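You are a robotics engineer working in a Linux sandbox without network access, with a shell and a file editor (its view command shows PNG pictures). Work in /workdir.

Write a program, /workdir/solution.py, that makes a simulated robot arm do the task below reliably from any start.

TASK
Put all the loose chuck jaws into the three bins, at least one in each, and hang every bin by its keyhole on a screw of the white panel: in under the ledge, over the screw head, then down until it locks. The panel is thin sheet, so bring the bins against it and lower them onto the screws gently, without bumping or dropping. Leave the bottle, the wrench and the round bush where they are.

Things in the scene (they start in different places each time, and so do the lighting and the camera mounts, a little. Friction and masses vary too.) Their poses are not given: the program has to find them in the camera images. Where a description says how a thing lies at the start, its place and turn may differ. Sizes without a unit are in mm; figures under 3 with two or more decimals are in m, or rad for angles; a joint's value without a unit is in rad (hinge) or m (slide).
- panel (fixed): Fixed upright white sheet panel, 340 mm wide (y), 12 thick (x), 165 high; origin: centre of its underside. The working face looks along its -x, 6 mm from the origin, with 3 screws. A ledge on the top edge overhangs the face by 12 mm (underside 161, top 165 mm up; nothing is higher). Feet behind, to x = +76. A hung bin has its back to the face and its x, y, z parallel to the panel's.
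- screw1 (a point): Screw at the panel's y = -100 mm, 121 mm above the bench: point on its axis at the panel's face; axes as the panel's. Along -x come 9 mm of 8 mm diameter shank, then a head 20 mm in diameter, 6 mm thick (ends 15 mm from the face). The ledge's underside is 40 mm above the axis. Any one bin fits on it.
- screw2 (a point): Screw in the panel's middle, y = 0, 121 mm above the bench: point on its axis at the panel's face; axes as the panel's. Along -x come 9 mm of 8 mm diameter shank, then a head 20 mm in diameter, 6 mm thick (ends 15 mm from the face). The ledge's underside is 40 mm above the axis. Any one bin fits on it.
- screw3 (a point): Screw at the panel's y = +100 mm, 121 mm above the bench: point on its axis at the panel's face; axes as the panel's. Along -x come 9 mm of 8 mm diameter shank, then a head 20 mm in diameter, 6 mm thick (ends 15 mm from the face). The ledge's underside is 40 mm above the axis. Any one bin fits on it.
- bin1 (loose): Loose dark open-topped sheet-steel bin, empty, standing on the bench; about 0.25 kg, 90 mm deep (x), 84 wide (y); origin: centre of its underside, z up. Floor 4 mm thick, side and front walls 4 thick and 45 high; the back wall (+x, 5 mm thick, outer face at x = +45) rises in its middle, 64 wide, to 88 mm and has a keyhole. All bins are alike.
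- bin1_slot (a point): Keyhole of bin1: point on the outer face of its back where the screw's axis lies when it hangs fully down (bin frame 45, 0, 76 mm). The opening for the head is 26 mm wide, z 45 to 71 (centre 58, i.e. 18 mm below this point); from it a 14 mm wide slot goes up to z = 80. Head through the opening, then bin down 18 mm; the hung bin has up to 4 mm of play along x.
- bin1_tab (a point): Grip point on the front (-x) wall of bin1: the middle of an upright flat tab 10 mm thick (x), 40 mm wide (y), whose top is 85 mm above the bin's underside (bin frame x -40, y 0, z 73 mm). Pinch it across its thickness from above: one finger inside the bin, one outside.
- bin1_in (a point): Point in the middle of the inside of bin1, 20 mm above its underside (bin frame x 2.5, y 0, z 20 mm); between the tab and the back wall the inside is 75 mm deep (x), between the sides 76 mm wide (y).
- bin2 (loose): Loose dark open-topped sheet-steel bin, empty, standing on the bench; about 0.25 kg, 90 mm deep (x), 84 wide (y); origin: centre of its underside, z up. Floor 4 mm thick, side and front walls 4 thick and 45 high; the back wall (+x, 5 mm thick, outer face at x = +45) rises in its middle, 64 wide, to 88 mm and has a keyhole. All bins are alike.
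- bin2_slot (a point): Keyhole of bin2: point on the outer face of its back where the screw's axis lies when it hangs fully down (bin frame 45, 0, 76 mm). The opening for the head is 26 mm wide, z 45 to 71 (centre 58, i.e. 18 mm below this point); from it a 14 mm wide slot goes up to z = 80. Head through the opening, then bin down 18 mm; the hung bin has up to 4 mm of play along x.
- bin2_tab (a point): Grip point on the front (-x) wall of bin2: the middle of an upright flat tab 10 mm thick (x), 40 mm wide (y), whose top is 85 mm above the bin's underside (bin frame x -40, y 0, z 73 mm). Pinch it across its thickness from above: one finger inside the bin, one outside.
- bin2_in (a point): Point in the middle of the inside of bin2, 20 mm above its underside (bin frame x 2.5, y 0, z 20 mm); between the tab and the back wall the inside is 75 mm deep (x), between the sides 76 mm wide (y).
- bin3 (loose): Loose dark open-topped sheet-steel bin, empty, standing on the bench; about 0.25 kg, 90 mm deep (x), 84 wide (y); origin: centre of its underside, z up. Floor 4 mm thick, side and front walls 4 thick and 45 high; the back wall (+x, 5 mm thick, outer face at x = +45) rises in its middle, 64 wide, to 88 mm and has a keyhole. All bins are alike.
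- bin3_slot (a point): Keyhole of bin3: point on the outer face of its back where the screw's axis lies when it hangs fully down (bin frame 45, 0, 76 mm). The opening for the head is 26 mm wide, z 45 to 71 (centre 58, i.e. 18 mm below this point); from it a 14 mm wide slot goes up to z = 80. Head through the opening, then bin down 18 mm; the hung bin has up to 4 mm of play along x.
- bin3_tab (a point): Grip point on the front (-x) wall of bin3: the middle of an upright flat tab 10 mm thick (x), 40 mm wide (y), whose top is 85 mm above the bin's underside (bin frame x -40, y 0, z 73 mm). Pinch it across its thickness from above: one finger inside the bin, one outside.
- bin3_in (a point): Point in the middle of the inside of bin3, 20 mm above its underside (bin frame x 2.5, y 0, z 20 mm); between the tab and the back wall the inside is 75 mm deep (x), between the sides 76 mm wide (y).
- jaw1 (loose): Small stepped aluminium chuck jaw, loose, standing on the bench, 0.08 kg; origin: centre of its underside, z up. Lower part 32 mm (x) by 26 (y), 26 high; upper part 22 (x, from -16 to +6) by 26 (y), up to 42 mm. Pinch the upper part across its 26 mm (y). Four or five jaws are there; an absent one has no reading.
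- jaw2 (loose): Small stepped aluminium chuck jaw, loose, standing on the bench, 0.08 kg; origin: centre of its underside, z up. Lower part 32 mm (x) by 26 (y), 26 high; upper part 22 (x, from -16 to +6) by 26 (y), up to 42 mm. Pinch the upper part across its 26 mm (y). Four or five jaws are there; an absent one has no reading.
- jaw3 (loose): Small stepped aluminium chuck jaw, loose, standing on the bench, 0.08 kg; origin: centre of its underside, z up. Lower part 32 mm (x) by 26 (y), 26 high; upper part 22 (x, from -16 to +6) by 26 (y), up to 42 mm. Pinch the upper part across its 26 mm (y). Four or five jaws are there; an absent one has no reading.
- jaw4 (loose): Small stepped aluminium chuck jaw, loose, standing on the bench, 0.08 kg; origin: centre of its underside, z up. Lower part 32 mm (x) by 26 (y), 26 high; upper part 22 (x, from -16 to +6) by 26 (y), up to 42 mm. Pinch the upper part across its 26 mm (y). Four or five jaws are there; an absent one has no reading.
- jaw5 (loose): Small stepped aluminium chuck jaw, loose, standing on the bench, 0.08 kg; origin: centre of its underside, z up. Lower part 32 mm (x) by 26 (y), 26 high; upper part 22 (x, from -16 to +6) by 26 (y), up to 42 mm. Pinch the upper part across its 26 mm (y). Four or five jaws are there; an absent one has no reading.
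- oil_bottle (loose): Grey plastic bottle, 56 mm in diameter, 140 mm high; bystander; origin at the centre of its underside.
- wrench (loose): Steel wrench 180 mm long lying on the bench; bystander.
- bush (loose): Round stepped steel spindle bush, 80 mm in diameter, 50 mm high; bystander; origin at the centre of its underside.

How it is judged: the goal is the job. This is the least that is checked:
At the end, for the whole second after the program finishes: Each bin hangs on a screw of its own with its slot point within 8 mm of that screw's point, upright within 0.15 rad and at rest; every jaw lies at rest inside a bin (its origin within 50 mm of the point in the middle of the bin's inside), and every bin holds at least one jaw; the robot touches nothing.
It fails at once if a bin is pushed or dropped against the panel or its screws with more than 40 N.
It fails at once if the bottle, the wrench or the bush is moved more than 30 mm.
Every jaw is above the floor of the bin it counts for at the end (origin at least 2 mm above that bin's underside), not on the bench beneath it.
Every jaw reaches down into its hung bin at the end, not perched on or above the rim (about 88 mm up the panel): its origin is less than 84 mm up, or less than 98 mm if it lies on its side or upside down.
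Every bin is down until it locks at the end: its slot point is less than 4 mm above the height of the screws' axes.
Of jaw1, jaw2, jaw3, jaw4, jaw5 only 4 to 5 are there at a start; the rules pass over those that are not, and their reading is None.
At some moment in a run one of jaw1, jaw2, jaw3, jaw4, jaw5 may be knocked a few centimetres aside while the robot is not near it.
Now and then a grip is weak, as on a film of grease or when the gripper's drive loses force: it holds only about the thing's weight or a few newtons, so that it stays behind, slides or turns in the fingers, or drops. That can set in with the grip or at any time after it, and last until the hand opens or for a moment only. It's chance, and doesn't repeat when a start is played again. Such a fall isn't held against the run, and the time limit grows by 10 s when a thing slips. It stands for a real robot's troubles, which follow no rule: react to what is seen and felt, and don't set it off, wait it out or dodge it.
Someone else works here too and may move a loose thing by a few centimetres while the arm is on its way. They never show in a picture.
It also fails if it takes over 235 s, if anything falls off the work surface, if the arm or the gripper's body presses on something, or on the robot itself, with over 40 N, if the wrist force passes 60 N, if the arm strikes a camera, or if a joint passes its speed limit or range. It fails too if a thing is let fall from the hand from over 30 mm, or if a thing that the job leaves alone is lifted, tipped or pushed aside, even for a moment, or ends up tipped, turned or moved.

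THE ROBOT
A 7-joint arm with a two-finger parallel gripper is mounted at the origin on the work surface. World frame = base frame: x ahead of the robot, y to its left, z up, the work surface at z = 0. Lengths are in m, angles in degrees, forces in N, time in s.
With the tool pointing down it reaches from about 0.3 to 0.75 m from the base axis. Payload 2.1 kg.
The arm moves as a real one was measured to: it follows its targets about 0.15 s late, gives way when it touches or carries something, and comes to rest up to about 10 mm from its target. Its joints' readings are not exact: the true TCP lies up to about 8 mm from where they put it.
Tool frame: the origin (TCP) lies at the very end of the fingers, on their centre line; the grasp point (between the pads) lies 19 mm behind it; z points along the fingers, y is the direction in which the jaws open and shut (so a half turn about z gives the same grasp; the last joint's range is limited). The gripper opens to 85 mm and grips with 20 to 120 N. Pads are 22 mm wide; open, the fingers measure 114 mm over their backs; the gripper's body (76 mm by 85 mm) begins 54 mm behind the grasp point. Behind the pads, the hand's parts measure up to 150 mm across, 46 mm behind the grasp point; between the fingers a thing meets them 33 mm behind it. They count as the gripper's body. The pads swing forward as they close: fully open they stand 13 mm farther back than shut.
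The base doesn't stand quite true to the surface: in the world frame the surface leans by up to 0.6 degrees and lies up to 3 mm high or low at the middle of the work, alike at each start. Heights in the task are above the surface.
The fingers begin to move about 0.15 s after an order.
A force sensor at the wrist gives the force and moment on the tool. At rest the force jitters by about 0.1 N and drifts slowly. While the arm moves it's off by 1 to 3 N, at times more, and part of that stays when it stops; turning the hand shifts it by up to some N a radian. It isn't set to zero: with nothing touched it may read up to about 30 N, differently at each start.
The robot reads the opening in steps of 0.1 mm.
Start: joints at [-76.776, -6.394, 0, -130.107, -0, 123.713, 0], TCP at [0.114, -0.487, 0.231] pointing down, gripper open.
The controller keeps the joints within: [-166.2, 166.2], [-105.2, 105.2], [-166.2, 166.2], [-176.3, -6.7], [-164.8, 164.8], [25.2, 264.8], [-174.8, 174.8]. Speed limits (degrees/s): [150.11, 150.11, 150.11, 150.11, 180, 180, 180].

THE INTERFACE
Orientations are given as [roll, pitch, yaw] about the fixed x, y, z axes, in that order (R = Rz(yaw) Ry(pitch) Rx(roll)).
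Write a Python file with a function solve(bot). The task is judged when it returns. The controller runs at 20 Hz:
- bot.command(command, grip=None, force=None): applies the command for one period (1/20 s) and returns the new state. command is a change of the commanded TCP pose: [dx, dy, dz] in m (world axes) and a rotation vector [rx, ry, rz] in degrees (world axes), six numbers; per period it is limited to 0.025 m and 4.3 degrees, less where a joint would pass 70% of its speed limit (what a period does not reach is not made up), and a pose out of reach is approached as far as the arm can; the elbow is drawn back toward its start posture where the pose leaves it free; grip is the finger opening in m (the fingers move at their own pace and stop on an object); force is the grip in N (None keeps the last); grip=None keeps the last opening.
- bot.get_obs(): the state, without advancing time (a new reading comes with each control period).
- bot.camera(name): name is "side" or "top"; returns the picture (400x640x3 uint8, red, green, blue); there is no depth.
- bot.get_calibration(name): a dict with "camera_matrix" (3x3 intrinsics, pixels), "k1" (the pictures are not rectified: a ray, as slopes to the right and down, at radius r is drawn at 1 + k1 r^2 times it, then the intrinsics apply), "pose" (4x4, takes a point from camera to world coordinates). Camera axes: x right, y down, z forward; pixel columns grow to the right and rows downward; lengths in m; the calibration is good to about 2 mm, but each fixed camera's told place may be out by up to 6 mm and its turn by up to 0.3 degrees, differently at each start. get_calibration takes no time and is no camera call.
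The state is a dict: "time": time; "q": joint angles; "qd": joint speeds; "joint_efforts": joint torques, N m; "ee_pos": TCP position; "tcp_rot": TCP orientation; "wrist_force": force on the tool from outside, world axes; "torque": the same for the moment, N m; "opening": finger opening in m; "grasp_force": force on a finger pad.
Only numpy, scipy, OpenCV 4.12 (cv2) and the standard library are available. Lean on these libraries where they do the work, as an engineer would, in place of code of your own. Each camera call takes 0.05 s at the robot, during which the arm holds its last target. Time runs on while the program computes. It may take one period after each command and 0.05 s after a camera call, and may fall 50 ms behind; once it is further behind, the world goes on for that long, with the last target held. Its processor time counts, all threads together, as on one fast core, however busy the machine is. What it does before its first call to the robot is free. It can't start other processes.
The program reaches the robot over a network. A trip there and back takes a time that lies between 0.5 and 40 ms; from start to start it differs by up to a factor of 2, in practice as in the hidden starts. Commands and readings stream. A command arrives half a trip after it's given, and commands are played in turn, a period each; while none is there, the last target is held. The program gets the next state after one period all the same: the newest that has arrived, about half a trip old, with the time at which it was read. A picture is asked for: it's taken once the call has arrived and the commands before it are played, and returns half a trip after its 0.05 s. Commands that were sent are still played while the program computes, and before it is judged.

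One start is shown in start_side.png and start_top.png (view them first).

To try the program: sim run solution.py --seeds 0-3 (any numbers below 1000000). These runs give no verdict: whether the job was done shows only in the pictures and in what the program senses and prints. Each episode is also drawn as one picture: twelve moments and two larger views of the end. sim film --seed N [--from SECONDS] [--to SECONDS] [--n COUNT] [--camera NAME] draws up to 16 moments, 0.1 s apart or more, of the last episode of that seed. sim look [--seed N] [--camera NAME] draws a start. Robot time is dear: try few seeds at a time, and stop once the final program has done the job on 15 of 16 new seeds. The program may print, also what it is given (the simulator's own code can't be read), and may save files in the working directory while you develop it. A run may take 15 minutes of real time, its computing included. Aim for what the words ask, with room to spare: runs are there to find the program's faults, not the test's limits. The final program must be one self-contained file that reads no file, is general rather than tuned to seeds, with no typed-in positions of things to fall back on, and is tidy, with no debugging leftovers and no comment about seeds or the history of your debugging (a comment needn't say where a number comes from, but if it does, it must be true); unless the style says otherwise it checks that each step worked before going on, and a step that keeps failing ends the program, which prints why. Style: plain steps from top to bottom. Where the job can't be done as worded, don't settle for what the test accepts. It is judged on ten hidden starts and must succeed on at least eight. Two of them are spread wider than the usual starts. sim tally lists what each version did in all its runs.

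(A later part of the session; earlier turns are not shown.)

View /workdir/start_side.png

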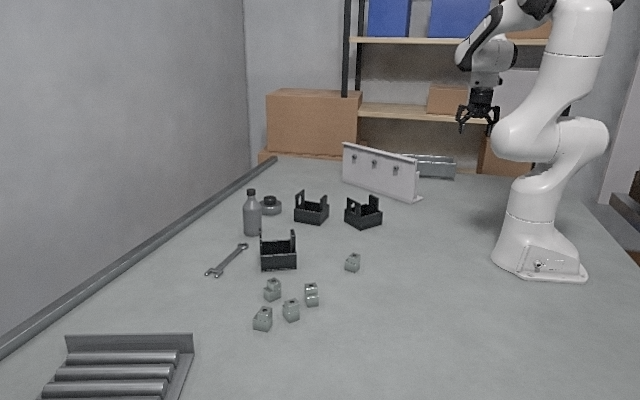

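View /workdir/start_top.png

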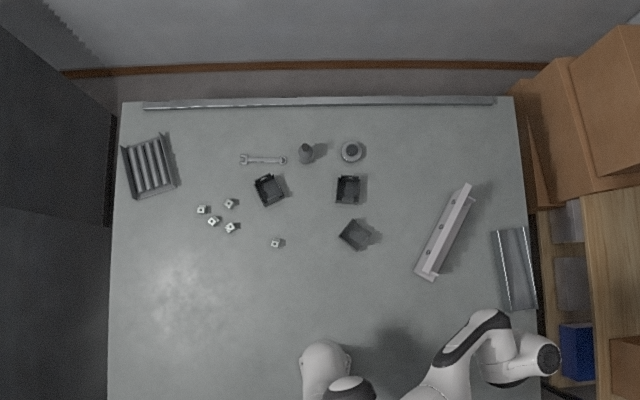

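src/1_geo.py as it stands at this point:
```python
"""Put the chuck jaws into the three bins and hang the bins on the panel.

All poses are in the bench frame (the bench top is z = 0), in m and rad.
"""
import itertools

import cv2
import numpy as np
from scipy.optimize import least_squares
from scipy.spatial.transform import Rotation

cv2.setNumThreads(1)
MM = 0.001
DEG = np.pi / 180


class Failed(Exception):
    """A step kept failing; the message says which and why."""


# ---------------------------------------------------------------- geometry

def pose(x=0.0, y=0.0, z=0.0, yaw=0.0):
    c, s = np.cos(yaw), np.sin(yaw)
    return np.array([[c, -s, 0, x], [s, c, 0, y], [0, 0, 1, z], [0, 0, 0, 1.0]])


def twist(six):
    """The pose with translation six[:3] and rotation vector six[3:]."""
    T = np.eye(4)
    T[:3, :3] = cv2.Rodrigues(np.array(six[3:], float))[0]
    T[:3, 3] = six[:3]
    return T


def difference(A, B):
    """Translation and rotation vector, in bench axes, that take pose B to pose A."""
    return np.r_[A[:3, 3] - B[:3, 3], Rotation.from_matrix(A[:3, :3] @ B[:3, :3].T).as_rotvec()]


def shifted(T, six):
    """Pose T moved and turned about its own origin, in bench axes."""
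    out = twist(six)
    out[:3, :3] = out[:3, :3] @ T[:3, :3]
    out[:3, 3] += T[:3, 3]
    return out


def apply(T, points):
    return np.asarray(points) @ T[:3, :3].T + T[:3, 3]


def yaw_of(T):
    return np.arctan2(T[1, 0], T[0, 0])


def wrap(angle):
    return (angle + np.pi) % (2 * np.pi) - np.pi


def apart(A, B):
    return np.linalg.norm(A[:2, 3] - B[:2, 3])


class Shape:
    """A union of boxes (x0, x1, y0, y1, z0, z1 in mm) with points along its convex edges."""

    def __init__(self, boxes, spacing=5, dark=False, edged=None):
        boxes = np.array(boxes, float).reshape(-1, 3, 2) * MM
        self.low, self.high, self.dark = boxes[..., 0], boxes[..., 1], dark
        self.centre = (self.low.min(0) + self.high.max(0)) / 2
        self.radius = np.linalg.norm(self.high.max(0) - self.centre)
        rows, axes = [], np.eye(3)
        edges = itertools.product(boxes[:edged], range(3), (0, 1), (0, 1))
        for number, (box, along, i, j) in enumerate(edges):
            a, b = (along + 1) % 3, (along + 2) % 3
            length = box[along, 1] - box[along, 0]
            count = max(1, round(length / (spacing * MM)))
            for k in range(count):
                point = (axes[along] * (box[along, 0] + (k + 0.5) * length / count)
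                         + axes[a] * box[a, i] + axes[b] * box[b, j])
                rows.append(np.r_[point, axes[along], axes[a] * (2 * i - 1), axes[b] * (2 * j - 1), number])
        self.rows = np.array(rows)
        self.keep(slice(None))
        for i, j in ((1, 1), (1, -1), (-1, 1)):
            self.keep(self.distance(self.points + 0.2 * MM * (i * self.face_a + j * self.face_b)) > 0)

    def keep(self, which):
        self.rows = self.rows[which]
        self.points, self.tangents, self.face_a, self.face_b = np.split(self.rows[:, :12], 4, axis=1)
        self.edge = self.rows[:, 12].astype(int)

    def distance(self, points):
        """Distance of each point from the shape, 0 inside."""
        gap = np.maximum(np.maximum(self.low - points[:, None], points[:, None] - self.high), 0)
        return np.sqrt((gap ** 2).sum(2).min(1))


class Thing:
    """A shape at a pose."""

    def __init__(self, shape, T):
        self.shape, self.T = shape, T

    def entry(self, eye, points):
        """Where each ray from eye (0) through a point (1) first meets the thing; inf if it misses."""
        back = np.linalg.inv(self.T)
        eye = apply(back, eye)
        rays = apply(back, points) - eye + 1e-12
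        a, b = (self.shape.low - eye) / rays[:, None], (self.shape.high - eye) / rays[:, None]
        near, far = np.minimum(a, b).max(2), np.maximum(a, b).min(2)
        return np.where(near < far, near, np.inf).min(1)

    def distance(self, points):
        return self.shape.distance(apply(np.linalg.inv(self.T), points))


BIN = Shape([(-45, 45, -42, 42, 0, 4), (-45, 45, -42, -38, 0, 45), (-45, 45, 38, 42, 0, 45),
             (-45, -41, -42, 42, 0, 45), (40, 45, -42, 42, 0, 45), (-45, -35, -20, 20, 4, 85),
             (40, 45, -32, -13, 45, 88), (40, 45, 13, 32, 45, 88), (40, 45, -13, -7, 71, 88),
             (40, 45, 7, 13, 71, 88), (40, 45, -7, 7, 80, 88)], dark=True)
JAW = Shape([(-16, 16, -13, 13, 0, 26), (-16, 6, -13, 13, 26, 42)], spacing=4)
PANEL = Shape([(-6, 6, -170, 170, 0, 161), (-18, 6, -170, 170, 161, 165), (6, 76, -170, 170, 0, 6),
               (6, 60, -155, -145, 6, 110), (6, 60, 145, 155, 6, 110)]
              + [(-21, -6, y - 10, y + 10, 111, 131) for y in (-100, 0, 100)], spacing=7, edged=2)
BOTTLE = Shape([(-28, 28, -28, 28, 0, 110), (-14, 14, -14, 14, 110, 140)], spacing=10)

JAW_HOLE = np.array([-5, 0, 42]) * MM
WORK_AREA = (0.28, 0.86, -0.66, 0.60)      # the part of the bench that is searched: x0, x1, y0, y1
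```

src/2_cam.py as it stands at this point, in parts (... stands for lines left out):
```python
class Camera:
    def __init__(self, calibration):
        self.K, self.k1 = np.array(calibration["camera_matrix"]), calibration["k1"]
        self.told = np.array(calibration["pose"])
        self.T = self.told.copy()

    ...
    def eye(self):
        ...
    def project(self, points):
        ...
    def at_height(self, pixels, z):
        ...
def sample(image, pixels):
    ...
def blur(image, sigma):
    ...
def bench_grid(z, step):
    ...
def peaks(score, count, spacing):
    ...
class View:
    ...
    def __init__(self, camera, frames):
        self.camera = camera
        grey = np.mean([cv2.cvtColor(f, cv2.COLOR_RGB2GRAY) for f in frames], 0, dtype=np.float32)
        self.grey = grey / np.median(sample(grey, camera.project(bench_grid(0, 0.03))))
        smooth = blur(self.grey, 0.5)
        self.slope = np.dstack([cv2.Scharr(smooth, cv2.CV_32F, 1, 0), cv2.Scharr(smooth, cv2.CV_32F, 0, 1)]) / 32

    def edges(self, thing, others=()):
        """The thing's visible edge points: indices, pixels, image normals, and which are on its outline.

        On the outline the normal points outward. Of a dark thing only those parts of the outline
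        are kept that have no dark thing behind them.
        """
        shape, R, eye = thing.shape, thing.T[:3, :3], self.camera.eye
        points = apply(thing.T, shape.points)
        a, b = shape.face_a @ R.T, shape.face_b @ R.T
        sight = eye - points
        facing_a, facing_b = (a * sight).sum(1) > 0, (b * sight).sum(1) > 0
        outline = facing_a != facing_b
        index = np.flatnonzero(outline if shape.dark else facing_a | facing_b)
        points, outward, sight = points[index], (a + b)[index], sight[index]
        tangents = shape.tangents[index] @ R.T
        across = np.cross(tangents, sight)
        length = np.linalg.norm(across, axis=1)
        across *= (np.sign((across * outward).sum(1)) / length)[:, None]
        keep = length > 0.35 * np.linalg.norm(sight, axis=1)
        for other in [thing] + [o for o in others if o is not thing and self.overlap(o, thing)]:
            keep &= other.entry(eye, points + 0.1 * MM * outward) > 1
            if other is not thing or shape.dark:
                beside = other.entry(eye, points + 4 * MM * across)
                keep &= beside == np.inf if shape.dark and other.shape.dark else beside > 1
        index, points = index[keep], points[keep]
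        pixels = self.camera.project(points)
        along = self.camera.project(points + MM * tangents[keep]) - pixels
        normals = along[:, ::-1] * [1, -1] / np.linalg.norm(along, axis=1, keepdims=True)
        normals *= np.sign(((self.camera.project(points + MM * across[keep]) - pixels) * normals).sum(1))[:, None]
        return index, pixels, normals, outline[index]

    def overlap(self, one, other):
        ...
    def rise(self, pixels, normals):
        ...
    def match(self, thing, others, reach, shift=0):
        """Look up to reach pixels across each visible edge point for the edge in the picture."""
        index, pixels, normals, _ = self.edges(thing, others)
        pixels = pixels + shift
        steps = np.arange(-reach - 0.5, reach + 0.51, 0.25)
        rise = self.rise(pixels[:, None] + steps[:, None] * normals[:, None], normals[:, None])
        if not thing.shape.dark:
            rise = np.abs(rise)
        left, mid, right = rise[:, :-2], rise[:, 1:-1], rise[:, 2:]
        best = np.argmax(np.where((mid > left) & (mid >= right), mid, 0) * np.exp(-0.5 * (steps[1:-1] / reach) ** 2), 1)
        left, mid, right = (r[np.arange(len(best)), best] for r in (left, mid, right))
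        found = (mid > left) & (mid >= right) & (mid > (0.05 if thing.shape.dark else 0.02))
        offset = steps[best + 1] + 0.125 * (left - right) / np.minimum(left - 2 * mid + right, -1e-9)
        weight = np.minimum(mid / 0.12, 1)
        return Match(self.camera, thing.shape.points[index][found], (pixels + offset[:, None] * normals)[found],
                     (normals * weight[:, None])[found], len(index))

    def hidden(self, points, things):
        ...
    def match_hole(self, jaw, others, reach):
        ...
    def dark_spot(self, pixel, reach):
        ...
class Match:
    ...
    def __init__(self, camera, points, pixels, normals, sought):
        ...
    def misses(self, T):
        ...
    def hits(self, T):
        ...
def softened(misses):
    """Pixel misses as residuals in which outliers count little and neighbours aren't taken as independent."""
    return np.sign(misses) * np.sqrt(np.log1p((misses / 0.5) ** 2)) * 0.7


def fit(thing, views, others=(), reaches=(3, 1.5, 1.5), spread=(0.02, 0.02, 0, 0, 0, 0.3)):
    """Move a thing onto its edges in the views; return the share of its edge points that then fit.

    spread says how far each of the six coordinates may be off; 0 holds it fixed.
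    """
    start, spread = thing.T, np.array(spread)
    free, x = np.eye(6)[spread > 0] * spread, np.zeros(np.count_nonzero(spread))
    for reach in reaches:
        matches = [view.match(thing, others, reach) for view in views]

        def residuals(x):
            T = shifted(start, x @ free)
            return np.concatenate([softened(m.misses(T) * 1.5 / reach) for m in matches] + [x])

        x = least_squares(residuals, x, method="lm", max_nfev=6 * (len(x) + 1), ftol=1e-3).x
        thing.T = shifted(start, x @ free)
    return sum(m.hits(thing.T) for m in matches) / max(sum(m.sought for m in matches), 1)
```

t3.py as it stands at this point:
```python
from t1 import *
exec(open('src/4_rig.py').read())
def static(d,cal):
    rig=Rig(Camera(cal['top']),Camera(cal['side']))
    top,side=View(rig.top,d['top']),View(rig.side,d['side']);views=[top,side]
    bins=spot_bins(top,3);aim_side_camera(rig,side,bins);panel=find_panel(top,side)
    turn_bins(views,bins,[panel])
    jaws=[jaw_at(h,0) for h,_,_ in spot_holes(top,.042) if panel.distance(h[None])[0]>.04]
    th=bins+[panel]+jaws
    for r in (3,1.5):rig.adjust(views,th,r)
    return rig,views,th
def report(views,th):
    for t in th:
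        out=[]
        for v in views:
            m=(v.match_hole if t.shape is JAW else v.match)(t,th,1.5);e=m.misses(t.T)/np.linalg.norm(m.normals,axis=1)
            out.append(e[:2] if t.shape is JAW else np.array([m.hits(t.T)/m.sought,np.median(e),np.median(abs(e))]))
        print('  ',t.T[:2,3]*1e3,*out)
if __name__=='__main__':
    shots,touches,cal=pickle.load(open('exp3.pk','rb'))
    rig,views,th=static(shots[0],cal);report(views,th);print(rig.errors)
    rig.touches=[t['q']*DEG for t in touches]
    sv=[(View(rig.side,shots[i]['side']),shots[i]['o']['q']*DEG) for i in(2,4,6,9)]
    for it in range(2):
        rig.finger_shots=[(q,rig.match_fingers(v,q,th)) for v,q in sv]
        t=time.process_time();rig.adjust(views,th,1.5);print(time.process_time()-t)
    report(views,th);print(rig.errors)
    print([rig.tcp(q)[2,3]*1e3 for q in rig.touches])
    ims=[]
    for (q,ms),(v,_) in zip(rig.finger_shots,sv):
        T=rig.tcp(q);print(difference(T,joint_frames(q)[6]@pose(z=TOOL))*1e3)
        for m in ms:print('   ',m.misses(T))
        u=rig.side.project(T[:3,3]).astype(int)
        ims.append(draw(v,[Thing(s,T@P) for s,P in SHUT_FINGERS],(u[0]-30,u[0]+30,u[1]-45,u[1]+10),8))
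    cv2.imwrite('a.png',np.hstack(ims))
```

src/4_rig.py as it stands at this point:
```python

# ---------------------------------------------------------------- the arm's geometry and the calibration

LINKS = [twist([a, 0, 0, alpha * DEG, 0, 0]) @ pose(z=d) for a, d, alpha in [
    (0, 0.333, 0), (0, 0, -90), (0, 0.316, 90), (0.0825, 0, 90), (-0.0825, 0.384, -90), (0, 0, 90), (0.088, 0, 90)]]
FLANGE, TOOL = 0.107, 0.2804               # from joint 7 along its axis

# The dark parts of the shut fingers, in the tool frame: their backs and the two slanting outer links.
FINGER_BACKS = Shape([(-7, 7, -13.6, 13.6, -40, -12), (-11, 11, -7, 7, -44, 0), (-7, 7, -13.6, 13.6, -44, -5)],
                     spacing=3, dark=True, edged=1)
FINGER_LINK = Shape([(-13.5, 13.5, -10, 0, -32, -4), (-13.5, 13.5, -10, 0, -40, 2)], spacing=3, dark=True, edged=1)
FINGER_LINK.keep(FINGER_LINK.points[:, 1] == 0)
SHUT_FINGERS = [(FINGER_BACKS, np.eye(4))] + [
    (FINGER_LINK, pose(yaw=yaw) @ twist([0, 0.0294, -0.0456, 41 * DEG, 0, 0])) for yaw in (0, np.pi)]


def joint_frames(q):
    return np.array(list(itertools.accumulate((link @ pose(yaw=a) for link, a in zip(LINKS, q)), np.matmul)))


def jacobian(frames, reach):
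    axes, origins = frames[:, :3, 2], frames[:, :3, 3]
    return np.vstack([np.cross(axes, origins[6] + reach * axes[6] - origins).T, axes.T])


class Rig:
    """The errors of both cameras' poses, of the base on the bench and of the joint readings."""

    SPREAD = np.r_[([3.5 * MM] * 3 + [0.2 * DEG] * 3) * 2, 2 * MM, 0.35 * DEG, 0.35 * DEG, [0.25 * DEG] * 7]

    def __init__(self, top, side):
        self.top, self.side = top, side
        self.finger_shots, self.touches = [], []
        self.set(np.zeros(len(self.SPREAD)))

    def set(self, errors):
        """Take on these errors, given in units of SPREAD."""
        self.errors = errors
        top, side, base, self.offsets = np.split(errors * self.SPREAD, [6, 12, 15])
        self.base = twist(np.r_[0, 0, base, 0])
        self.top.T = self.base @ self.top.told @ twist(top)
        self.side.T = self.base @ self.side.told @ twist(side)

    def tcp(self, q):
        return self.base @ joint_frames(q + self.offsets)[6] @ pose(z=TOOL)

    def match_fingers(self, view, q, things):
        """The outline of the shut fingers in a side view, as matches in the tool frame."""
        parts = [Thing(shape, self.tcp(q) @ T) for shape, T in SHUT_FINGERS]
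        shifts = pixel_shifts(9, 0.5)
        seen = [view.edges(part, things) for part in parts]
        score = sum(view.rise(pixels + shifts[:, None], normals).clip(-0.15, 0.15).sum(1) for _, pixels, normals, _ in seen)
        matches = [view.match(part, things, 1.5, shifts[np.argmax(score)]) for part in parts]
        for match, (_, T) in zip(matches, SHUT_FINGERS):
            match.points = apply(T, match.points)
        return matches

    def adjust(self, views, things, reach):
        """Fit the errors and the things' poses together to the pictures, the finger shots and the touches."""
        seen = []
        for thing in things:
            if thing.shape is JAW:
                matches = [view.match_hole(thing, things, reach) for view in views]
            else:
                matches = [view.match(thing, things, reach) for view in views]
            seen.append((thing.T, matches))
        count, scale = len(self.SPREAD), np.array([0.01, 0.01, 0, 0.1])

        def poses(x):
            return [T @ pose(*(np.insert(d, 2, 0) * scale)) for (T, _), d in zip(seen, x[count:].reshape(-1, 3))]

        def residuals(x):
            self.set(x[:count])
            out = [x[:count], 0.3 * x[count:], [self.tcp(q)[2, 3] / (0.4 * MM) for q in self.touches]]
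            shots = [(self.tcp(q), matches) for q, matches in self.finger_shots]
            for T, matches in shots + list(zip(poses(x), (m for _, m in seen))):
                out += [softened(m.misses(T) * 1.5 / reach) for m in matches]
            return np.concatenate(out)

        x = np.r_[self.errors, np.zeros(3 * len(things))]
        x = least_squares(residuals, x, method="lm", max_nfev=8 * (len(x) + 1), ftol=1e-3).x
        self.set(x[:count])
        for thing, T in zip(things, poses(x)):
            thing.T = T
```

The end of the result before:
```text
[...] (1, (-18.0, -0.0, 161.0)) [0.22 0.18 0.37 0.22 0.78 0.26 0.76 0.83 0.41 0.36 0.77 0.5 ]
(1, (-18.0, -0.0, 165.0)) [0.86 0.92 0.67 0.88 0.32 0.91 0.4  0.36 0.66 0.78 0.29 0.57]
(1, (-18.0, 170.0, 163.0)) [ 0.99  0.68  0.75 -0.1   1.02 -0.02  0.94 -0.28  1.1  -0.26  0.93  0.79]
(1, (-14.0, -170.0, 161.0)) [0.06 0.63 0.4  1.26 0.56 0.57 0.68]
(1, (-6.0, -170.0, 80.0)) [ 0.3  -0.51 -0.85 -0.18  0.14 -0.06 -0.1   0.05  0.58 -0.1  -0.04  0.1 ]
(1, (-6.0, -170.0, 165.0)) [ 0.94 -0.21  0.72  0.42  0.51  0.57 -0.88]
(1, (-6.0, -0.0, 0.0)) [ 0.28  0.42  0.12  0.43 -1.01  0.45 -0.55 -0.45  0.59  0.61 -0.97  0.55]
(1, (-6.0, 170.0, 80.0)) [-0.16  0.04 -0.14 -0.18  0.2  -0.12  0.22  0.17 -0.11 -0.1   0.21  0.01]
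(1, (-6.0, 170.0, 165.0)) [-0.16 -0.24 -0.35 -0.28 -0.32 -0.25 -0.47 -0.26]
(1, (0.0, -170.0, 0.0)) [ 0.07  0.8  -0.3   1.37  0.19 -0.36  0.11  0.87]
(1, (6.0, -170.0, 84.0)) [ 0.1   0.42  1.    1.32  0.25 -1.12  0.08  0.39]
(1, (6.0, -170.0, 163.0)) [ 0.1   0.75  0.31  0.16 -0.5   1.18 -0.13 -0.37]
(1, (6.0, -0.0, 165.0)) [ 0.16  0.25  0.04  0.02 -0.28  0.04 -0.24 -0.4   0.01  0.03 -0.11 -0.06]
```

```bash
cd /workdir; python3 - <<'E'
def sub(f,*pairs):
    s=open(f).read()
    for a,b in pairs:
        assert a in s,(f,a)
        s=s.replace(a,b)
    open(f,'w').write(s)
sub('src/1_geo.py',
("import itertools\n","import functools\nimport itertools\n"),
('''        self.edge = self.rows[:, 12].astype(int)
''','''        self.edge = self.rows[:, 12].astype(int)
        self.blurred = np.zeros(len(self.rows), bool)       # edges that can't be told apart from the side
'''),
('''        return self.shape.distance(apply(np.linalg.inv(self.T), points))
''','''        return self.shape.distance(apply(np.linalg.inv(self.T), points))

    def clearance(self, others, enough=0.03):
        """Least distance from the other things, or enough if that is less."""
        least = enough
        for other in others:
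            for a, b in ((self, other), (other, self)):
                points = apply(np.linalg.inv(b.T) @ a.T, a.shape.corners)
                near = ((points > b.shape.low.min(0) - least) & (points < b.shape.high.max(0) + least)).all(1)
                least = b.shape.distance(points[near]).min(initial=least)
        return least
'''),
('''        self.keep(slice(None))
''','''        self.keep(slice(None))
        self.corners = self.points[self.distance(self.points + 0.2 * MM * (self.face_a + self.face_b)) > 0]
'''),
('''BOTTLE = Shape([(-28, 28, -28, 28, 0, 110), (-14, 14, -14, 14, 110, 140)], spacing=10)
''','''PANEL.keep((PANEL.points[:, 2] > 0) & (np.abs(PANEL.points[:, 2] - 0.163) > MM))
PANEL.blurred = PANEL.points[:, 0] < -0.007
BOTTLE = Shape([(-28, 28, -12, 12, 0, 100), (-12, 12, -28, 28, 0, 100), (-22, 22, -22, 22, 0, 110),
                (-13, 13, -13, 13, 110, 140)], spacing=10)
'''),
("JAW_HOLE = np.array([-5, 0, 42]) * MM\n",'''JAW_HOLE = np.array([-5, 0, 42.5]) * MM
SCREWS = [pose(-0.006, y, 0.121) for y in (-0.1, 0, 0.1)]      # in the panel's frame
'''),
("self.points[self.distance(self.points + 0.2 * MM * (self.face_a + self.face_b)) > 0]","self.points[self.distance(self.points + 0.2 * MM * (self.face_a + self.face_b)) > 0]"),
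('''

JAW_HOLE''','''


@functools.cache
def hand_shape(opening):
    """The gripper and the wrist in the tool frame, with the fingers this many mm open."""
    half, widest = opening / 2, 64 + 0.13 * opening
    return Shape([(-11, 11, -half - 14.5, half + 14.5, -44, 0), (-14, 14, -half - 35, half + 35, -54, -43),
                  (-19, 19, -min(half + 46, widest), min(half + 46, widest), -68, -54),
                  (-19, 19, -widest, widest, -105, -68), (-38, 38, -43, 43, -170, -73),
                  (-55, 55, -55, 55, -300, -170)], spacing=8, dark=True)


JAW_HOLE'''))
sub('src/2_cam.py',
("        smooth = blur(self.grey, 0.5)\n","        smooth = blur(self.grey ** 2.2, 0.5) / 1.6         # edges lie true in linear light\n"),
("(0.05 if thing.shape.dark else 0.02)","(0.03 if thing.shape.dark else 0.02)"),
("np.minimum(mid / 0.12, 1)","np.minimum(mid / 0.1, 1)"),
('''        for other in [thing] +''','''        if eye[2] < 1:
            keep &= ~shape.blurred[index]
        for other in [thing] +'''),
("shifted(start, x @ free)","start @ twist(x @ free)"),
("spread says how far each of the six coordinates may be off; 0 holds it fixed.","spread says how far it may be off along and about its own axes; 0 holds a coordinate fixed."),
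('''        self.K, self.k1 = np.array(calibration["camera_matrix"]), calibration["k1"]
''','''        self.K, self.k1 = np.array(calibration["camera_matrix"]), calibration["k1"]
'''))
sub('src/4_rig.py',("[self.tcp(q)[2, 3] / (0.4 * MM) for q in self.touches]","2 * softened(np.array([self.tcp(q)[2, 3] / MM for q in self.touches]))"),
("0.0294, -0.0456, 41 * DEG","0.0290, -0.0456, 42.5 * DEG"),("-13.6, 13.6, -40, -12","-13.6, 13.6, -35, -12"),("[0.25 * DEG] * 7","[0.25 * DEG] * 7"))
E
cat > src/5_arm.py <<'E'

# ---------------------------------------------------------------- moving the arm

WRIST_RANGE = 168 * DEG


class Upset(Exception):
    """Something unexpected was seen or felt; the step has to be started again."""


def hand_pose(x, y, z, yaw):
    """The hand pointing down."""
    return pose(x, y, z, yaw) @ twist([0, 0, 0, np.pi, 0, 0])


def raised(T, height):
    return pose(z=height) @ T


def wrist_angle(hand):
    """The last joint's angle for a hand that points down."""
    return wrap(np.arctan2(hand[1, 3], hand[0, 3]) - yaw_of(hand))


def within_range(hand):
    """The hand turned as little as is needed to keep the last joint in range."""
    angle = wrist_angle(hand)
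    return shifted(hand, [0, 0, 0, 0, 0, angle - np.clip(angle, -WRIST_RANGE, WRIST_RANGE)])


def line(start, goal, pivot=np.eye(4)):
    """A path for the hand, with the pivot (tool frame) going straight and the last joint going the way it can.

    Returns its length, its angle, and the pose as a function of the share covered.
    """
    bearing = np.arctan2(goal[1, 3], goal[0, 3]) - np.arctan2(start[1, 3], start[0, 3])
    spin = np.array([0, 0, 0, 0, 0, bearing - wrist_angle(goal) + wrist_angle(start)])
    first, back = start @ pivot, np.linalg.inv(pivot)
    rest = difference(goal @ pivot, shifted(first, spin))
    return (np.linalg.norm(rest[:3]), abs(spin[5]) + np.linalg.norm(rest[3:]),
            lambda share: shifted(shifted(first, share * spin), share * rest) @ back)


class Arm:
    """Makes the TCP follow a goal pose, making up for the friction and the give in the joints."""

    PERIOD, LAG = 0.05, 3                                           # s; periods that the arm runs late
    JOINT_SPRING = np.diag([40, 30, 50, 25, 35, 25, 10.0])          # N m / rad
    FLANGE_SPRING = np.diag([750, 750, 750, 15, 15, 15.0])          # N / m and N m / rad
    FRICTION = np.array([0.15, 1.45, 0.15, 0.8, 0.6, 0.75, 0.25])   # N m
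    SAG = np.array([0, -0.75, 0, 0.28, 0, 0.09, 0])                 # N m
    TRIM = np.array([1.5, 1.5, 1.5, 1.2, 0.7, 0.6, 0.3])            # N m, most that the integral may add
    BAND = np.array([0.2, 0.1, 0.2, 0.1, 0.3, 0.15, 0.4]) * DEG     # error at which all friction is made up

    def __init__(self, bot, rig):
        self.bot, self.rig = bot, rig
        self.state = bot.get_obs()
        self.sent = joint_frames(self.q)[6] @ pose(z=TOOL)
        self.trim = np.zeros(7)
        self.load = 0.0                 # weight of the thing held
        self.width = None               # opening on the thing held
        self.halt()

    @property
    def q(self):
        return np.array(self.state["q"]) * DEG

    @property
    def tcp(self):
        return self.rig.tcp(self.q)

    @property
    def goal(self):
        return self.goals[-1]

    @property
    def force(self):
        return np.array(self.state["wrist_force"])

    @property
    def opening(self):
        return self.state["opening"]

    def halt(self):
        """Make the present pose the goal."""
        self.goals = [self.tcp] * (self.LAG + 1)

    def step(self, goal, grip=None, force=None):
        frames, tcp = joint_frames(self.q), self.tcp
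        J, at_flange = jacobian(frames, TOOL), jacobian(frames, FLANGE)
        spring = at_flange.T @ self.FLANGE_SPRING @ at_flange + self.JOINT_SPRING
        self.goals = self.goals[1:] + [goal]
        to_joints = np.linalg.pinv(J)
        behind = to_joints @ difference(self.goals[0], tcp)
        ahead = to_joints @ difference(goal, self.goals[0])
        if np.abs(ahead).max() < 1.2 * DEG:
            self.trim += np.clip(0.12 * spring.diagonal() * behind, -0.08, 0.08)
            self.trim = np.clip(self.trim, -self.TRIM, self.TRIM)
        else:
            self.trim *= 0.85
        torque = (self.SAG + self.trim + self.load * J[2]
                  + self.FRICTION * np.clip((behind + 0.5 * ahead) / self.BAND, -1, 1))
        offset = J @ np.linalg.solve(spring, torque) + difference(frames[6] @ pose(z=TOOL), tcp)
        change = difference(shifted(goal, offset), self.sent)
        if abs(self.q[6]) > WRIST_RANGE + 2 * DEG and change[5] * self.q[6] < 0:
            change[5] = 0
        change /= max(1, np.linalg.norm(change[:3]) / 0.024, np.linalg.norm(change[3:]) / (4.25 * DEG))
        self.sent = shifted(self.sent, change)
        self.state = self.bot.command(np.r_[change[:3], change[3:] / DEG], grip, force)
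        if self.width is not None and abs(self.opening - self.width) > 2 * MM:
            self.width = None
            self.halt()
            raise Upset("the thing held has slipped")

    def wait(self, seconds, grip=None, force=None):
        for _ in range(round(seconds / self.PERIOD)):
            self.step(self.goal, grip, force)

    def settle(self, within=1 * MM, seconds=1.5):
        good = 0
        for _ in range(round(seconds / self.PERIOD)):
            self.step(self.goal)
            error = difference(self.goal, self.tcp)
            good = good + 1 if max(np.linalg.norm(error[:3]), 0.1 * np.linalg.norm(error[3:])) < within else 0
            if good == 3:
                break

    def move(self, goal, speed=0.4, pivot=np.eye(4)):
        """Go straight to the goal through what should be free space."""
        length, angle, path = line(self.goal, goal, pivot)
        ramp = np.clip(np.sqrt(length + 0.1 * angle), 0.1, 0.45)
        cruise = max(length / speed, angle / (80 * DEG), ramp)
        pace = np.convolve(np.ones(int(np.ceil(cruise / self.PERIOD))), np.ones(round(ramp / self.PERIOD)))
        unloaded = self.force
        for share in np.cumsum(pace) / pace.sum():
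            self.step(path(share))
            if np.linalg.norm(self.force - unloaded) > 22:
                self.halt()
                raise Upset("the hand ran into something")

    def feel(self, direction, distance, speed, limit):
        """Creep along a direction; stop and return True if something pushes back with more than limit."""
        start, direction = self.goal, np.asarray(direction, float)
        count = max(1, int(np.ceil(distance / speed / self.PERIOD)))
        unloaded = self.force
        for share in np.minimum(np.arange(1, count + self.LAG + 1) / count, 1):
            self.step(shifted(start, np.r_[direction * distance * share, 0, 0, 0]))
            if (unloaded - self.force) @ direction > limit:
                reached = (self.tcp[:3, 3] - start[:3, 3]) @ direction
                self.goals = [shifted(start, np.r_[direction * reached, 0, 0, 0])] * (self.LAG + 1)
                return True
        return False

    def lower(self, z, speed, limit=5):
        """Creep down until the TCP is at height z; True if something stops it first."""
        return self.feel([0, 0, -1], max(self.goal[2, 3] - z, 0), speed, limit)

    def close(self, force):
        """Shut the fingers and return the opening at which they stop."""
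        self.wait(0.3, 0.0, force)
        for _ in range(15):
            before = self.opening
            self.wait(0.1)
            if abs(self.opening - before) < 0.25 * MM:
                break
        return self.opening

    def release(self, opening):
        """Open the fingers, slowly at first so that the thing held settles."""
        self.width, self.load = None, 0.0
        for grip in np.linspace(self.opening, min(self.opening + 0.010, opening), 6):
            self.step(self.goal, grip)
        self.wait(0.35, opening)

E
cat > src/6_scene.py <<'E'

# ---------------------------------------------------------------- what is where

class Scene:
    """The things on the bench, as last seen."""

    def __init__(self, bot):
        self.bot = bot
        self.rig = Rig(Camera(bot.get_calibration("top")), Camera(bot.get_calibration("side")))
        self.views = top, side = self.picture("top", 3), self.picture("side", 3)
        self.bins, self.hung, self.jaws = spot_bins(top, 3), [], []
        if len(self.bins) < 3:
            raise Failed("I can't see three bins")
        aim_side_camera(self.rig, side, self.bins)
        self.panel = find_panel(top, side)
        turn_bins(self.views, self.bins, [self.panel])
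        self.bottle = find_bottle(top, side, self.bins + [self.panel])
        self.jaws = [jaw_at(hole, 0) for hole in self.holes(top)]
        self.rig.adjust(self.views, self.landmarks(), 3)
        for thing in self.bins:
            thing.slots = {}

    def picture(self, name, count=2):
        return View(getattr(self.rig, name), [self.bot.camera(name) for _ in range(count)])

    def things(self, *but):
        return [t for t in self.bins + self.hung + self.jaws + [self.panel, self.bottle] if t not in but]

    def landmarks(self):
        return self.things(self.bottle)

    def holes(self, top):
        """The holes of the jaws that stand on the bench."""
        holes = [hole for hole, _, _ in spot_holes(top, JAW_HOLE[2])
                 if not top.hidden(hole + ring(8 * MM), self.bins + self.hung + [self.panel]).any()
                 and all(apart(thing.T, pose(*hole)) > 0.045 for thing in self.bins + self.hung)
                 and self.panel.distance(hole[None])[0] > 0.012]
        return [top.camera.at_height(top.dark_spot(top.camera.project(hole), 1)[0], JAW_HOLE[2])[0] for hole in holes]

    def look(self):
        """Find everything again; the arm has to be out of the way."""
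        self.views = top, side = self.picture("top"), self.picture("side")
        self.find_bins()
        self.bottle = find_bottle(top, side, self.bins + self.hung + [self.panel])
        known, self.jaws = self.jaws, [jaw_at(hole, 0) for hole in self.holes(top)]
        for jaw in self.jaws:
            hole = apply(jaw.T, JAW_HOLE)
            same = [k for k in known if hasattr(k, "dbg") and np.linalg.norm(apply(k.T, JAW_HOLE) - hole) < 1.5 * MM]
            if same:
                jaw.T = same[0].T
                jaw.dbg = 1
                continue
            matches = [view.match_hole(jaw, self.things(), 1.5) for view in self.views]
            move = least_squares(lambda d: np.concatenate([softened(m.misses(pose(*d * MM) @ jaw.T)) for m in matches] + [d / 5]),
                                 np.zeros(2), method="lm").x
            jaw.T = turn_jaw(self.views, hole + np.r_[move * MM, 0], self.things(jaw)).T
            jaw.dbg = 1

    def find_bins(self):
        before = [thing.T for thing in self.bins]
        shares = [fit(thing, self.views, self.things(*self.jaws), reaches=(2.5, 1.5)) for thing in self.bins]
        if all(share > 0.6 and apart(thing.T, T) < 6 * MM for share, thing, T in zip(shares, self.bins, before)):
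            return
        found = spot_bins(self.views[0], len(self.bins), self.hung)
        if len(found) < len(self.bins):
            raise Failed("a bin has gone out of sight")
        turn_bins(self.views, found, self.hung + [self.panel])
        order = min(itertools.permutations(found), key=lambda p: sum(apart(t.T, T) ** 2 for t, T in zip(p, before)))
        for thing, new in zip(self.bins, order):
            thing.T = new.T

    def still_there(self, thing, hand):
        """Check in the side view, with the hand hovering over it, that a thing hasn't been moved."""
        side, others = self.picture("side", 1), self.things(thing) + hand
        if thing.shape is JAW:
            hole = apply(thing.T, JAW_HOLE)
            if side.hidden(hole + ring(10 * MM), others).any():
                return True
            match = side.match_hole(thing, others, 3)
            print("   hole", match.misses(thing.T)[:2], side.dark_spot(side.camera.project(hole), 3)[1])
            return match.sought > 0 and np.abs(match.misses(thing.T)).max() < 1.5
        match = side.match(thing, others, 1.5)
        print("   bin", match.hits(thing.T), match.sought)
        return match.hits(thing.T) >= 0.6 * match.sought

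    def free_spots(self, radius, near, but=()):
        """Points of the bench with nothing within radius, nearest to a given point first."""
        step = 5 * MM
        grid, top = bench_grid(0, step), self.views[0]
        busy = sample(np.abs(blur(top.grey, 0.8) - blur(top.grey, 2)), top.camera.project(grid)) > 0.02
        room = cv2.distanceTransform(np.pad(~busy, 1).astype(np.uint8), cv2.DIST_L2, 5)[1:-1, 1:-1] * step
        reach = np.linalg.norm(grid, axis=2)
        spots = grid[::3, ::3][((room > radius) & (reach > 0.35) & (reach < 0.68))[::3, ::3]]
        for thing in self.things(*but):
            spots = spots[thing.distance(spots) > radius]
        return spots[np.argsort(np.linalg.norm(spots[:, :2] - near[:2], axis=1))]

E
cat > src/7_job.py <<'E'

# ---------------------------------------------------------------- the steps

JAW_GRIP = hand_pose(-0.006, 0, 0.023, 0)                # the hand in the jaw's frame
TAB_GRIP = hand_pose(-0.040, 0, 0.057, np.pi / 2)        # the hand in the bin's frame
BACK_GRIP = hand_pose(0.0425, 0, 0.064, np.pi / 2)
HALF_TURN = pose(yaw=np.pi)
JAW_OPENING, BIN_OPENING = 40, 28                        # mm
JAW_WEIGHT, BIN_WEIGHT = 0.8, 2.5                        # N


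class Held:
    """A shape and its pose in the tool frame."""

    def __init__(self, shape, grip):
        self.shape, self.T = shape, np.linalg.inv(grip)


def hand_things(hand, opening, held=None):
    """The hand at this pose, and what it holds, as things."""
    return [Thing(hand_shape(opening), hand)] + ([Thing(held.shape, hand @ held.T)] if held else [])


def room(hand, opening, others, held=None):
    return min(thing.clearance(others) for thing in hand_things(hand, opening, held))


def best_grip(grip, source, destination):
    """The grip or its half turn, whichever suits the last joint better at both ends."""
    def cost(option):
        angles = np.abs([wrist_angle(source @ option), wrist_angle(destination @ option)])
        return 20 * np.maximum(angles - WRIST_RANGE, 0) @ [1, 3] + angles.sum()
    return min((grip, grip @ HALF_TURN), key=cost)


def travel(arm, others, goal, opening, held=None, lowest=0.0, vias=()):
    """Go up, across and down to the goal, no higher than is needed to clear the other things."""
    start = arm.goal
    pivot = held.T if held else np.eye(4)
    base = max(lowest, min(start[2, 3], goal[2, 3]))

    def routes():
        for height in np.arange(base, 0.27, 0.02):
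            for via in [[]] + list(vias):
                ends = [raised(T, max(height - T[2, 3], 0)) for T in (start, goal)]
                yield [ends[0]] + [raised(T, height - T[2, 3]) for T in via] + [ends[1]]

    def is_clear(route):
        margin = min(0.015, *(room(T, opening, others, held) - MM for T in (raised(start, 0), goal)))
        for a, b in zip(route, route[1:]):
            length, angle, path = line(a, b, pivot)
            for share in np.linspace(0, 1, int((length + 0.1 * angle) / 0.02) + 2):
                if room(path(share), opening, others, held) <= max(margin, 4 * MM):
                    return False
        return True

    route = next(filter(is_clear, routes()), None)
    if route is None:
        raise Failed("there is no free way for the hand")
    for T in route + [goal]:
        if np.abs(difference(T, arm.goal)).max() > 0.5 * MM:
            arm.move(T, 0.3 if held else 0.45, pivot)


def look(arm, scene, held=None):
    """Draw the hand back towards the base, out of both cameras' way, and find everything again."""
    angle = np.clip(wrist_angle(arm.goal), -120 * DEG, 120 * DEG)
    park = hand_pose(0.30, 0, 0.14, -angle) if held else hand_pose(0.28, 0, 0.25, -angle)
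    travel(arm, scene.things(), park, JAW_OPENING, held, 0.12)
    arm.wait(0.1)
    scene.look()


def calibrate(arm, scene):
    """Touch the bench and show the fingers to the side camera near the panel, the bins and the jaws."""
    rig = scene.rig
    arm.wait(0.05, 0.0, 20)
    places = [apply(scene.panel.T, [-0.1, 0, 0])] + [np.mean([t.T[:3, 3] for t in group], 0)
                                                     for group in (scene.bins, scene.jaws)]
    shots, used = [], []
    for place in places:
        for spot in scene.free_spots(0.03, place):
            sight = rig.side.eye - spot
            hand = hand_pose(*spot[:2], 0.012, np.arctan2(sight[1], sight[0]))
            hand = min((hand, hand @ HALF_TURN), key=lambda T: abs(wrist_angle(T) - wrist_angle(arm.goal)))
            parts = [Thing(shape, hand @ T) for shape, T in SHUT_FINGERS]
            if (all(np.linalg.norm(spot - u) > 0.15 for u in used) and room(hand, 0, scene.things()) >= 0.03
                    and all(len(scene.views[1].edges(p, scene.things())[0]) >= 0.8 * len(scene.views[1].edges(p)[0])
                            for p in parts)):
                break
        else:
            continue
        used.append(spot)
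        travel(arm, scene.things(), raised(hand, 0.05), 0, lowest=0.11)
        arm.wait(0.1)
        if arm.lower(0.016, 0.05):
            continue
        arm.wait(0.3)
        shots.append((scene.picture("side"), arm.q))
        if arm.lower(-0.015, 0.010, 3):
            arm.wait(0.1)
            rig.touches.append(arm.q)
        arm.move(raised(hand, 0.03))
    if len(shots) < 2 or len(rig.touches) < 2:
        raise Failed("I found no free places on the bench to calibrate at")
    for reach in (3, 1.5):
        rig.finger_shots = [(q, rig.match_fingers(view, q, scene.things())) for view, q in shots]
        rig.adjust(scene.views, scene.landmarks(), reach)
    arm.halt()
    arm.goals = [hand_pose(*arm.goal[:3, 3], yaw_of(arm.goal))] * 4
    print("calib", np.round(rig.errors, 1), [rig.tcp(q)[2, 3] * 1e3 for q in rig.touches],
          [np.round(np.median(m.misses(rig.tcp(q))), 2) for q, ms in rig.finger_shots for m in ms], np.round(used, 2))


def hover(arm, scene, thing, hand, opening, held=None, lowest=0.0):
    """Go to a pose over a thing and make sure that the thing is still where it was seen."""
    travel(arm, scene.things(), hand, opening, held, lowest)
    arm.wait(0.15)
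    if getattr(thing, "doubted", None) is not None and apart(thing.doubted, thing.T) < 3 * MM:
        return                          # a full look has since found it in the same place
    if not scene.still_there(thing, hand_things(arm.tcp, opening, held)):
        thing.doubted = thing.T
        raise Upset("it has been moved")


def pick(arm, scene, thing, grip, opening, width, force, weight):
    """Pinch a thing from above; it is then no longer among the things on the bench."""
    hand = within_range(thing.T @ grip)
    top = thing.shape.high[:, 2].max()
    arm.wait(0.05, opening * MM)
    hover(arm, scene, thing, raised(hand, top + 0.022 - hand[2, 3]), opening, lowest=0.11)
    arm.settle(2 * MM, 0.6)
    if arm.lower(hand[2, 3], 0.04):
        raise Upset("the fingers came down on something")
    arm.settle(1.2 * MM, 0.7)
    found = arm.close(force)
    print("   picked", found, difference(arm.tcp, hand) * 1e3)
    if abs(found - width) > 2 * MM:
        arm.release(opening * MM)
        raise Upset(f"the fingers closed to {found / MM:.0f} mm, not {width / MM:.0f}")
    arm.width, arm.load = found, weight
    return Held(thing.shape, grip)


def slot_pose(slot, gap):
    """A jaw in the bin's frame, its step towards the back (slot 1) or the tab (-1), this far from that wall."""
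    return pose(0.0025 + slot * (0.0215 - gap), 0, 0.004, 0 if slot > 0 else np.pi)


def stow_jaw(arm, scene):
    """Put one jaw into a bin."""
    options = []
    fewest = min(len(b.slots) for b in scene.bins)
    for jaw in scene.jaws:
        space = min(room(jaw.T @ JAW_GRIP, JAW_OPENING, scene.things(jaw)), 0.012)
        for target in scene.bins:
            for slot in (1, -1):
                if len(target.slots) > fewest or slot in target.slots:
                    continue
                there = target.T @ slot_pose(slot, 0.001)
                grip = best_grip(JAW_GRIP, jaw.T, there)
                angles = np.array([wrist_angle(jaw.T @ grip), wrist_angle(there @ grip)])
                turn = abs(angles[0] - wrist_angle(arm.goal)) + abs(angles[1] - angles[0])
                over = np.maximum(np.abs(angles) - WRIST_RANGE, 0).sum()
                space2 = min(room(there @ grip, 36, scene.things(target, *scene.jaws)), 0.012)
                options.append((space + space2 - 0.001 * turn - 0.05 * over, jaw, target, slot, grip, space, space2))
    _, jaw, target, slot, grip, space, space2 = max(options, key=lambda o: o[0])
    print("jaw", jaw.T[:2, 3], yaw_of(jaw.T) / DEG, "to", target.T[:2, 3], slot, space, space2)
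    held = pick(arm, scene, jaw, grip, JAW_OPENING, 0.026, 40, JAW_WEIGHT)
    scene.jaws.remove(jaw)
    gap = 0.005 if target.slots else 0.009
    for _ in range(3):
        try:
            hand = within_range(target.T @ slot_pose(slot, gap) @ grip)
            hover(arm, scene, target, raised(hand, 0.095), 26, held, 0.085)
            break
        except Upset:
            if arm.width is None:
                raise
            look(arm, scene, held)
    for shift in (0, 0.004, -0.004):
        hand = within_range(target.T @ slot_pose(slot, gap + shift) @ grip)
        arm.move(raised(hand, 0.055), 0.12)
        arm.settle(1 * MM, 1.0)
        if not arm.lower(hand[2, 3] + 0.005, 0.03) or arm.tcp[2, 3] < hand[2, 3] + 0.02:
            break
        print("   blocked at", arm.tcp[2, 3] - hand[2, 3])
    else:
        raise Upset("the jaw won't go into the bin")
    if not target.slots:
        arm.move(raised(within_range(target.T @ slot_pose(slot, 0.001) @ grip), arm.goal[2, 3] - hand[2, 3]), 0.02)
    touched = arm.lower(hand[2, 3] - 0.006, 0.012, 3)
    print("   placed", touched, difference(arm.tcp, hand) * 1e3)
    arm.release(0.036)
    target.slots[slot] = True
    arm.move(raised(arm.goal, 0.11 - arm.goal[2, 3]), 0.15)


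def keyhole_pose(screw, depth, y=0.0, z=0.0):
    """The bin with its back this far from the panel and the screw's axis in the middle of its opening."""
    return screw @ pose(-0.045 - depth, y, -0.059 + z)


def see_held_bin(arm, scene, held):
    """Measure how the bin sits in the hand."""
    side = scene.picture("side", 3)
    hand, thing = hand_things(arm.tcp, 10, held)
    others = scene.things() + [hand]
    before = thing.T

    def clarity(T):
        _, pixels, normals, _ = side.edges(Thing(BIN, T), others)
        return side.rise(pixels + pixel_shifts(1)[:, None], normals).clip(-0.1, 0.1).mean(1).max()

    thing.T = max((raised(thing.T, -drop) for drop in np.arange(0, 0.025, 0.004)), key=clarity)
    share = fit(thing, [side], others, spread=(1.5 * MM, 4 * MM, 4 * MM, 1.5 * DEG, 1.5 * DEG, 0.7 * DEG))
    print("   held", share, difference(np.linalg.inv(before) @ thing.T, np.eye(4)) * [1e3, 1e3, 1e3, 57, 57, 57])
    if share < 0.6:
        raise Upset("the bin doesn't sit in the hand as it should")
    held.T = np.linalg.inv(arm.tcp) @ thing.T


def hang_bin(arm, scene):
    """Hang one bin on a free screw."""
    options = []
    screws = [scene.panel.T @ s for s in SCREWS]
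    screws = [s for s in screws if all(apart(s @ pose(-0.045), h.T) > 0.04 for h in scene.hung)]
    for thing in scene.bins:
        space = min(room(thing.T @ TAB_GRIP, BIN_OPENING, scene.things(thing)), 0.012)
        for screw in screws:
            others = scene.things(thing, scene.panel, *scene.hung)
            space2 = min(0.012, *(room(T @ TAB_GRIP, BIN_OPENING, others, Held(BIN, TAB_GRIP))
                                  for T in (keyhole_pose(screw, 0.027), keyhole_pose(screw, 0, 0, -0.018))))
            options.append((min(space, space2) - 0.01 * apart(thing.T, screw), thing, screw, space, space2))
    _, thing, screw, space, space2 = max(options, key=lambda o: o[0])
    print("bin", thing.T[:2, 3], yaw_of(thing.T) / DEG, "to", screw[:2, 3], space, space2)
    before = keyhole_pose(screw, 0.027)
    grip = best_grip(TAB_GRIP, thing.T, before)
    held = pick(arm, scene, thing, grip, BIN_OPENING, 0.010, 80, BIN_WEIGHT + JAW_WEIGHT * len(thing.slots))
    scene.bins.remove(thing)
    try:
        stage = keyhole_pose(screw, 0.09) @ grip
        travel(arm, scene.things(), before @ grip, 10, held, (before @ grip)[2, 3], [[stage]])
        for _ in range(3):
            arm.settle(1 * MM, 1.0)
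            see_held_bin(arm, scene, held)
            error = difference(arm.goal @ held.T, before)
            arm.move(before @ np.linalg.inv(held.T), 0.05)
            if np.linalg.norm(error[:3]) < 3 * MM:
                break
        inward, grip = screw[:3, 0], np.linalg.inv(held.T)

        def where():
            return apply(np.linalg.inv(screw) @ arm.tcp @ held.T, [0.045, 0, 0.059])

        for y, z in [(0, 0), (3, 0), (-3, 0), (0, 3), (0, -3), (3, 3), (-3, -3), (-3, 3), (3, -3)]:
            arm.move(keyhole_pose(screw, 0.021, y * MM, z * MM) @ grip, 0.03)
            arm.settle(0.8 * MM, 1.2)
            print("   before", where() * 1e3)
            touched = arm.feel(inward, 0.027, 0.010, 4)
            print("   in", touched, where() * 1e3, arm.force)
            if where()[0] > -0.007:
                break
        else:
            raise Upset("the screw won't go through the keyhole")
        arm.move(shifted(arm.goal, np.r_[-1.2 * MM * inward, 0, 0, 0]))
        arm.wait(0.2)
        touched = arm.feel([0, 0, -1], 0.025, 0.010, arm.load + 2.5)
        print("   down", touched, where() * 1e3, arm.force)
        if not touched or where()[2] > -0.012:
            raise Upset("the bin didn't go down onto the screw")
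    except Upset:
        scene.bins.append(thing)
        raise
    arm.release(BIN_OPENING * MM)
    thing.T = screw @ pose(-0.047, 0, -0.076)
    scene.hung.append(thing)
    arm.move(raised(arm.goal, 0.05), 0.12)


def solve(bot):
    np.set_printoptions(precision=2, suppress=True, linewidth=170)
    try:
        scene = Scene(bot)
        arm = Arm(bot, scene.rig)
        print(bot.get_obs()["time"], "seen", len(scene.jaws))
        calibrate(arm, scene)
        look(arm, scene)
        fails = 0
        while scene.bins and fails < 4:
            print(round(bot.get_obs()["time"], 1), end=" ")
            try:
                (stow_jaw if scene.jaws else hang_bin)(arm, scene)
            except Upset as why:
                print(round(bot.get_obs()["time"], 1), "UPSET", why)
                fails += 1
                if 0.004 < arm.opening and arm.state["grasp_force"] > 3:
                    return
                arm.width = None
                arm.release(0.03)
            look(arm, scene)
    except Failed as why:
        print("Stopped:", why)
E
cat > devtail.py <<'E'

import pickle as _pk, os as _os, traceback as _tb
_solve=solve
def solve(bot):
    L=dict(log=[],pics=[],cal={n:bot.get_calibration(n) for n in('top','side')})
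    _step=Arm.step
    def step(self,goal,grip=None,force=None):
        try:_step(self,goal,grip,force)
        finally:L['log'].append((self.state,goal,self.sent,self.trim.copy(),self.rig.errors,grip))
    Arm.step=step
    _pic=Scene.picture
    def picture(self,name,count=2):
        v=_pic(self,name,count);L['scene']=self
        th=[(('BIN' if t.shape is BIN else 'JAW' if t.shape is JAW else 'PANEL' if t.shape is PANEL else 'BOTTLE' if t.shape is BOTTLE else '?'),t.T) for t in self.things()] if hasattr(self,'bottle') else []
        L['pics'].append((bot.get_obs(),name,v.grey,self.rig.errors,th));return v
    Scene.picture=picture
    try:_solve(bot)
    except Exception:print(_tb.format_exc())
    L.pop('scene')
    L['pics']=[(a,b,c.astype(np.float16),d,e) for a,b,c,d,e in L['pics']]
    _pk.dump(L,open('logs/run_%s.pk'%_SEED,'wb'))
E
mkdir -p logs; cat > go.sh <<'E'
#!/bin/bash
# usage: go.sh seed...
cd /workdir
for s in "$@"; do
  (cat src/*.py devtail.py; echo "_SEED=$s") > dev_$s.py
  (sim run dev_$s.py --seeds $s > logs/out_$s.txt 2>&1; rm dev_$s.py) &
done
wait
for s in "$@"; do cat logs/out_$s.txt; done
E
chmod +x go.sh; time ./go.sh 0
```

```text
seed 0: ran (81.71 s, 4.3 s of it while the program computed)
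  peaks (forces smoothed over 0.04 s; joint_speed as a share of its limit): {'wrist_N': 11.37, 'joint_speed': 0.66}; upsets: ['jaw1 knocked at 42.6 s']
  printed:
    2.375 seen 4
    calib [-0.1  0.4 -0.5 -0.9 -0.3 -0.1 -0.2 -0.5 -1.9  0.8  0.   1.6 -0.2 -0.2 -0.5 -0.3  1.4 -0.3 -0.9  0.2 -0.  -0. ] [np.float64(0.011044985909480776), np.float64(0.24814151362029246), np.float64(0.0805203438362101)] [np.float64(-0.16), np.float64(0.04), np.float64(0.19), np.float64(-0.04), np.float64(0.23), np.float64(0.04), np.float64(0.03), np.float64(0.14), np.float64(0.09)] [[ 0.48 -0.25  0.  ]
     [ 0.66  0.05  0.  ]
     [ 0.46  0.33  0.  ]]
    21.6 jaw [0.32 0.39] 133.0 to [0.65 0.21] 1 0.012 0.012
       hole [0.1  0.31] 0.4322122037410736
       picked 0.025137000000000003 [ 0.32 -0.14  0.49 -0.89 -2.    0.97]
       bin 145 150
       placed True [-7.9   5.12  0.6  -1.02  3.    0.27]
    36.9 jaw [0.6  0.35] -173.0 to [ 0.51 -0.05] -1 0.012 0.012
       picked 0.025137000000000003 [ 0.7  -0.04  0.77  0.16 -2.73  0.71]
       bin 131 132
       placed True [-4.1   5.68 -0.23  0.34 -4.4  -0.53]
    52.6 jaw [0.47 0.43] 63.0 to [0.55 0.11] -1 0.012 0.012
       hole [0.24 0.28] 0.33997148275375366
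       picked 0.025137000000000003 [ 0.37 -0.09  0.6  -1.23 -1.87  0.06]
       bin 148 150
       placed True [ 3.46  6.93 -0.11 -1.1   0.33  1.8 ]
    67.8 jaw [0.42 0.2 ] 107.0 to [ 0.51 -0.05] 1 0.012 0.012
       hole [0.09 0.04] 0.3929671049118042
       picked 0.025137000000000003 [ 0.54  0.39  0.7   0.54 -1.7   0.45]
       bin 133 133
       blocked at 0.042057817021381255
       blocked at 0.04210229573871624
       blocked at 0.041802071040959704
    80.3 UPSET the jaw won't go into the bin
seed 0 drawn, picture: /workdir/pics/film_18_0.png
1 run

real	2m20.290s
user	0m0.047s
sys	0m0.038s
```

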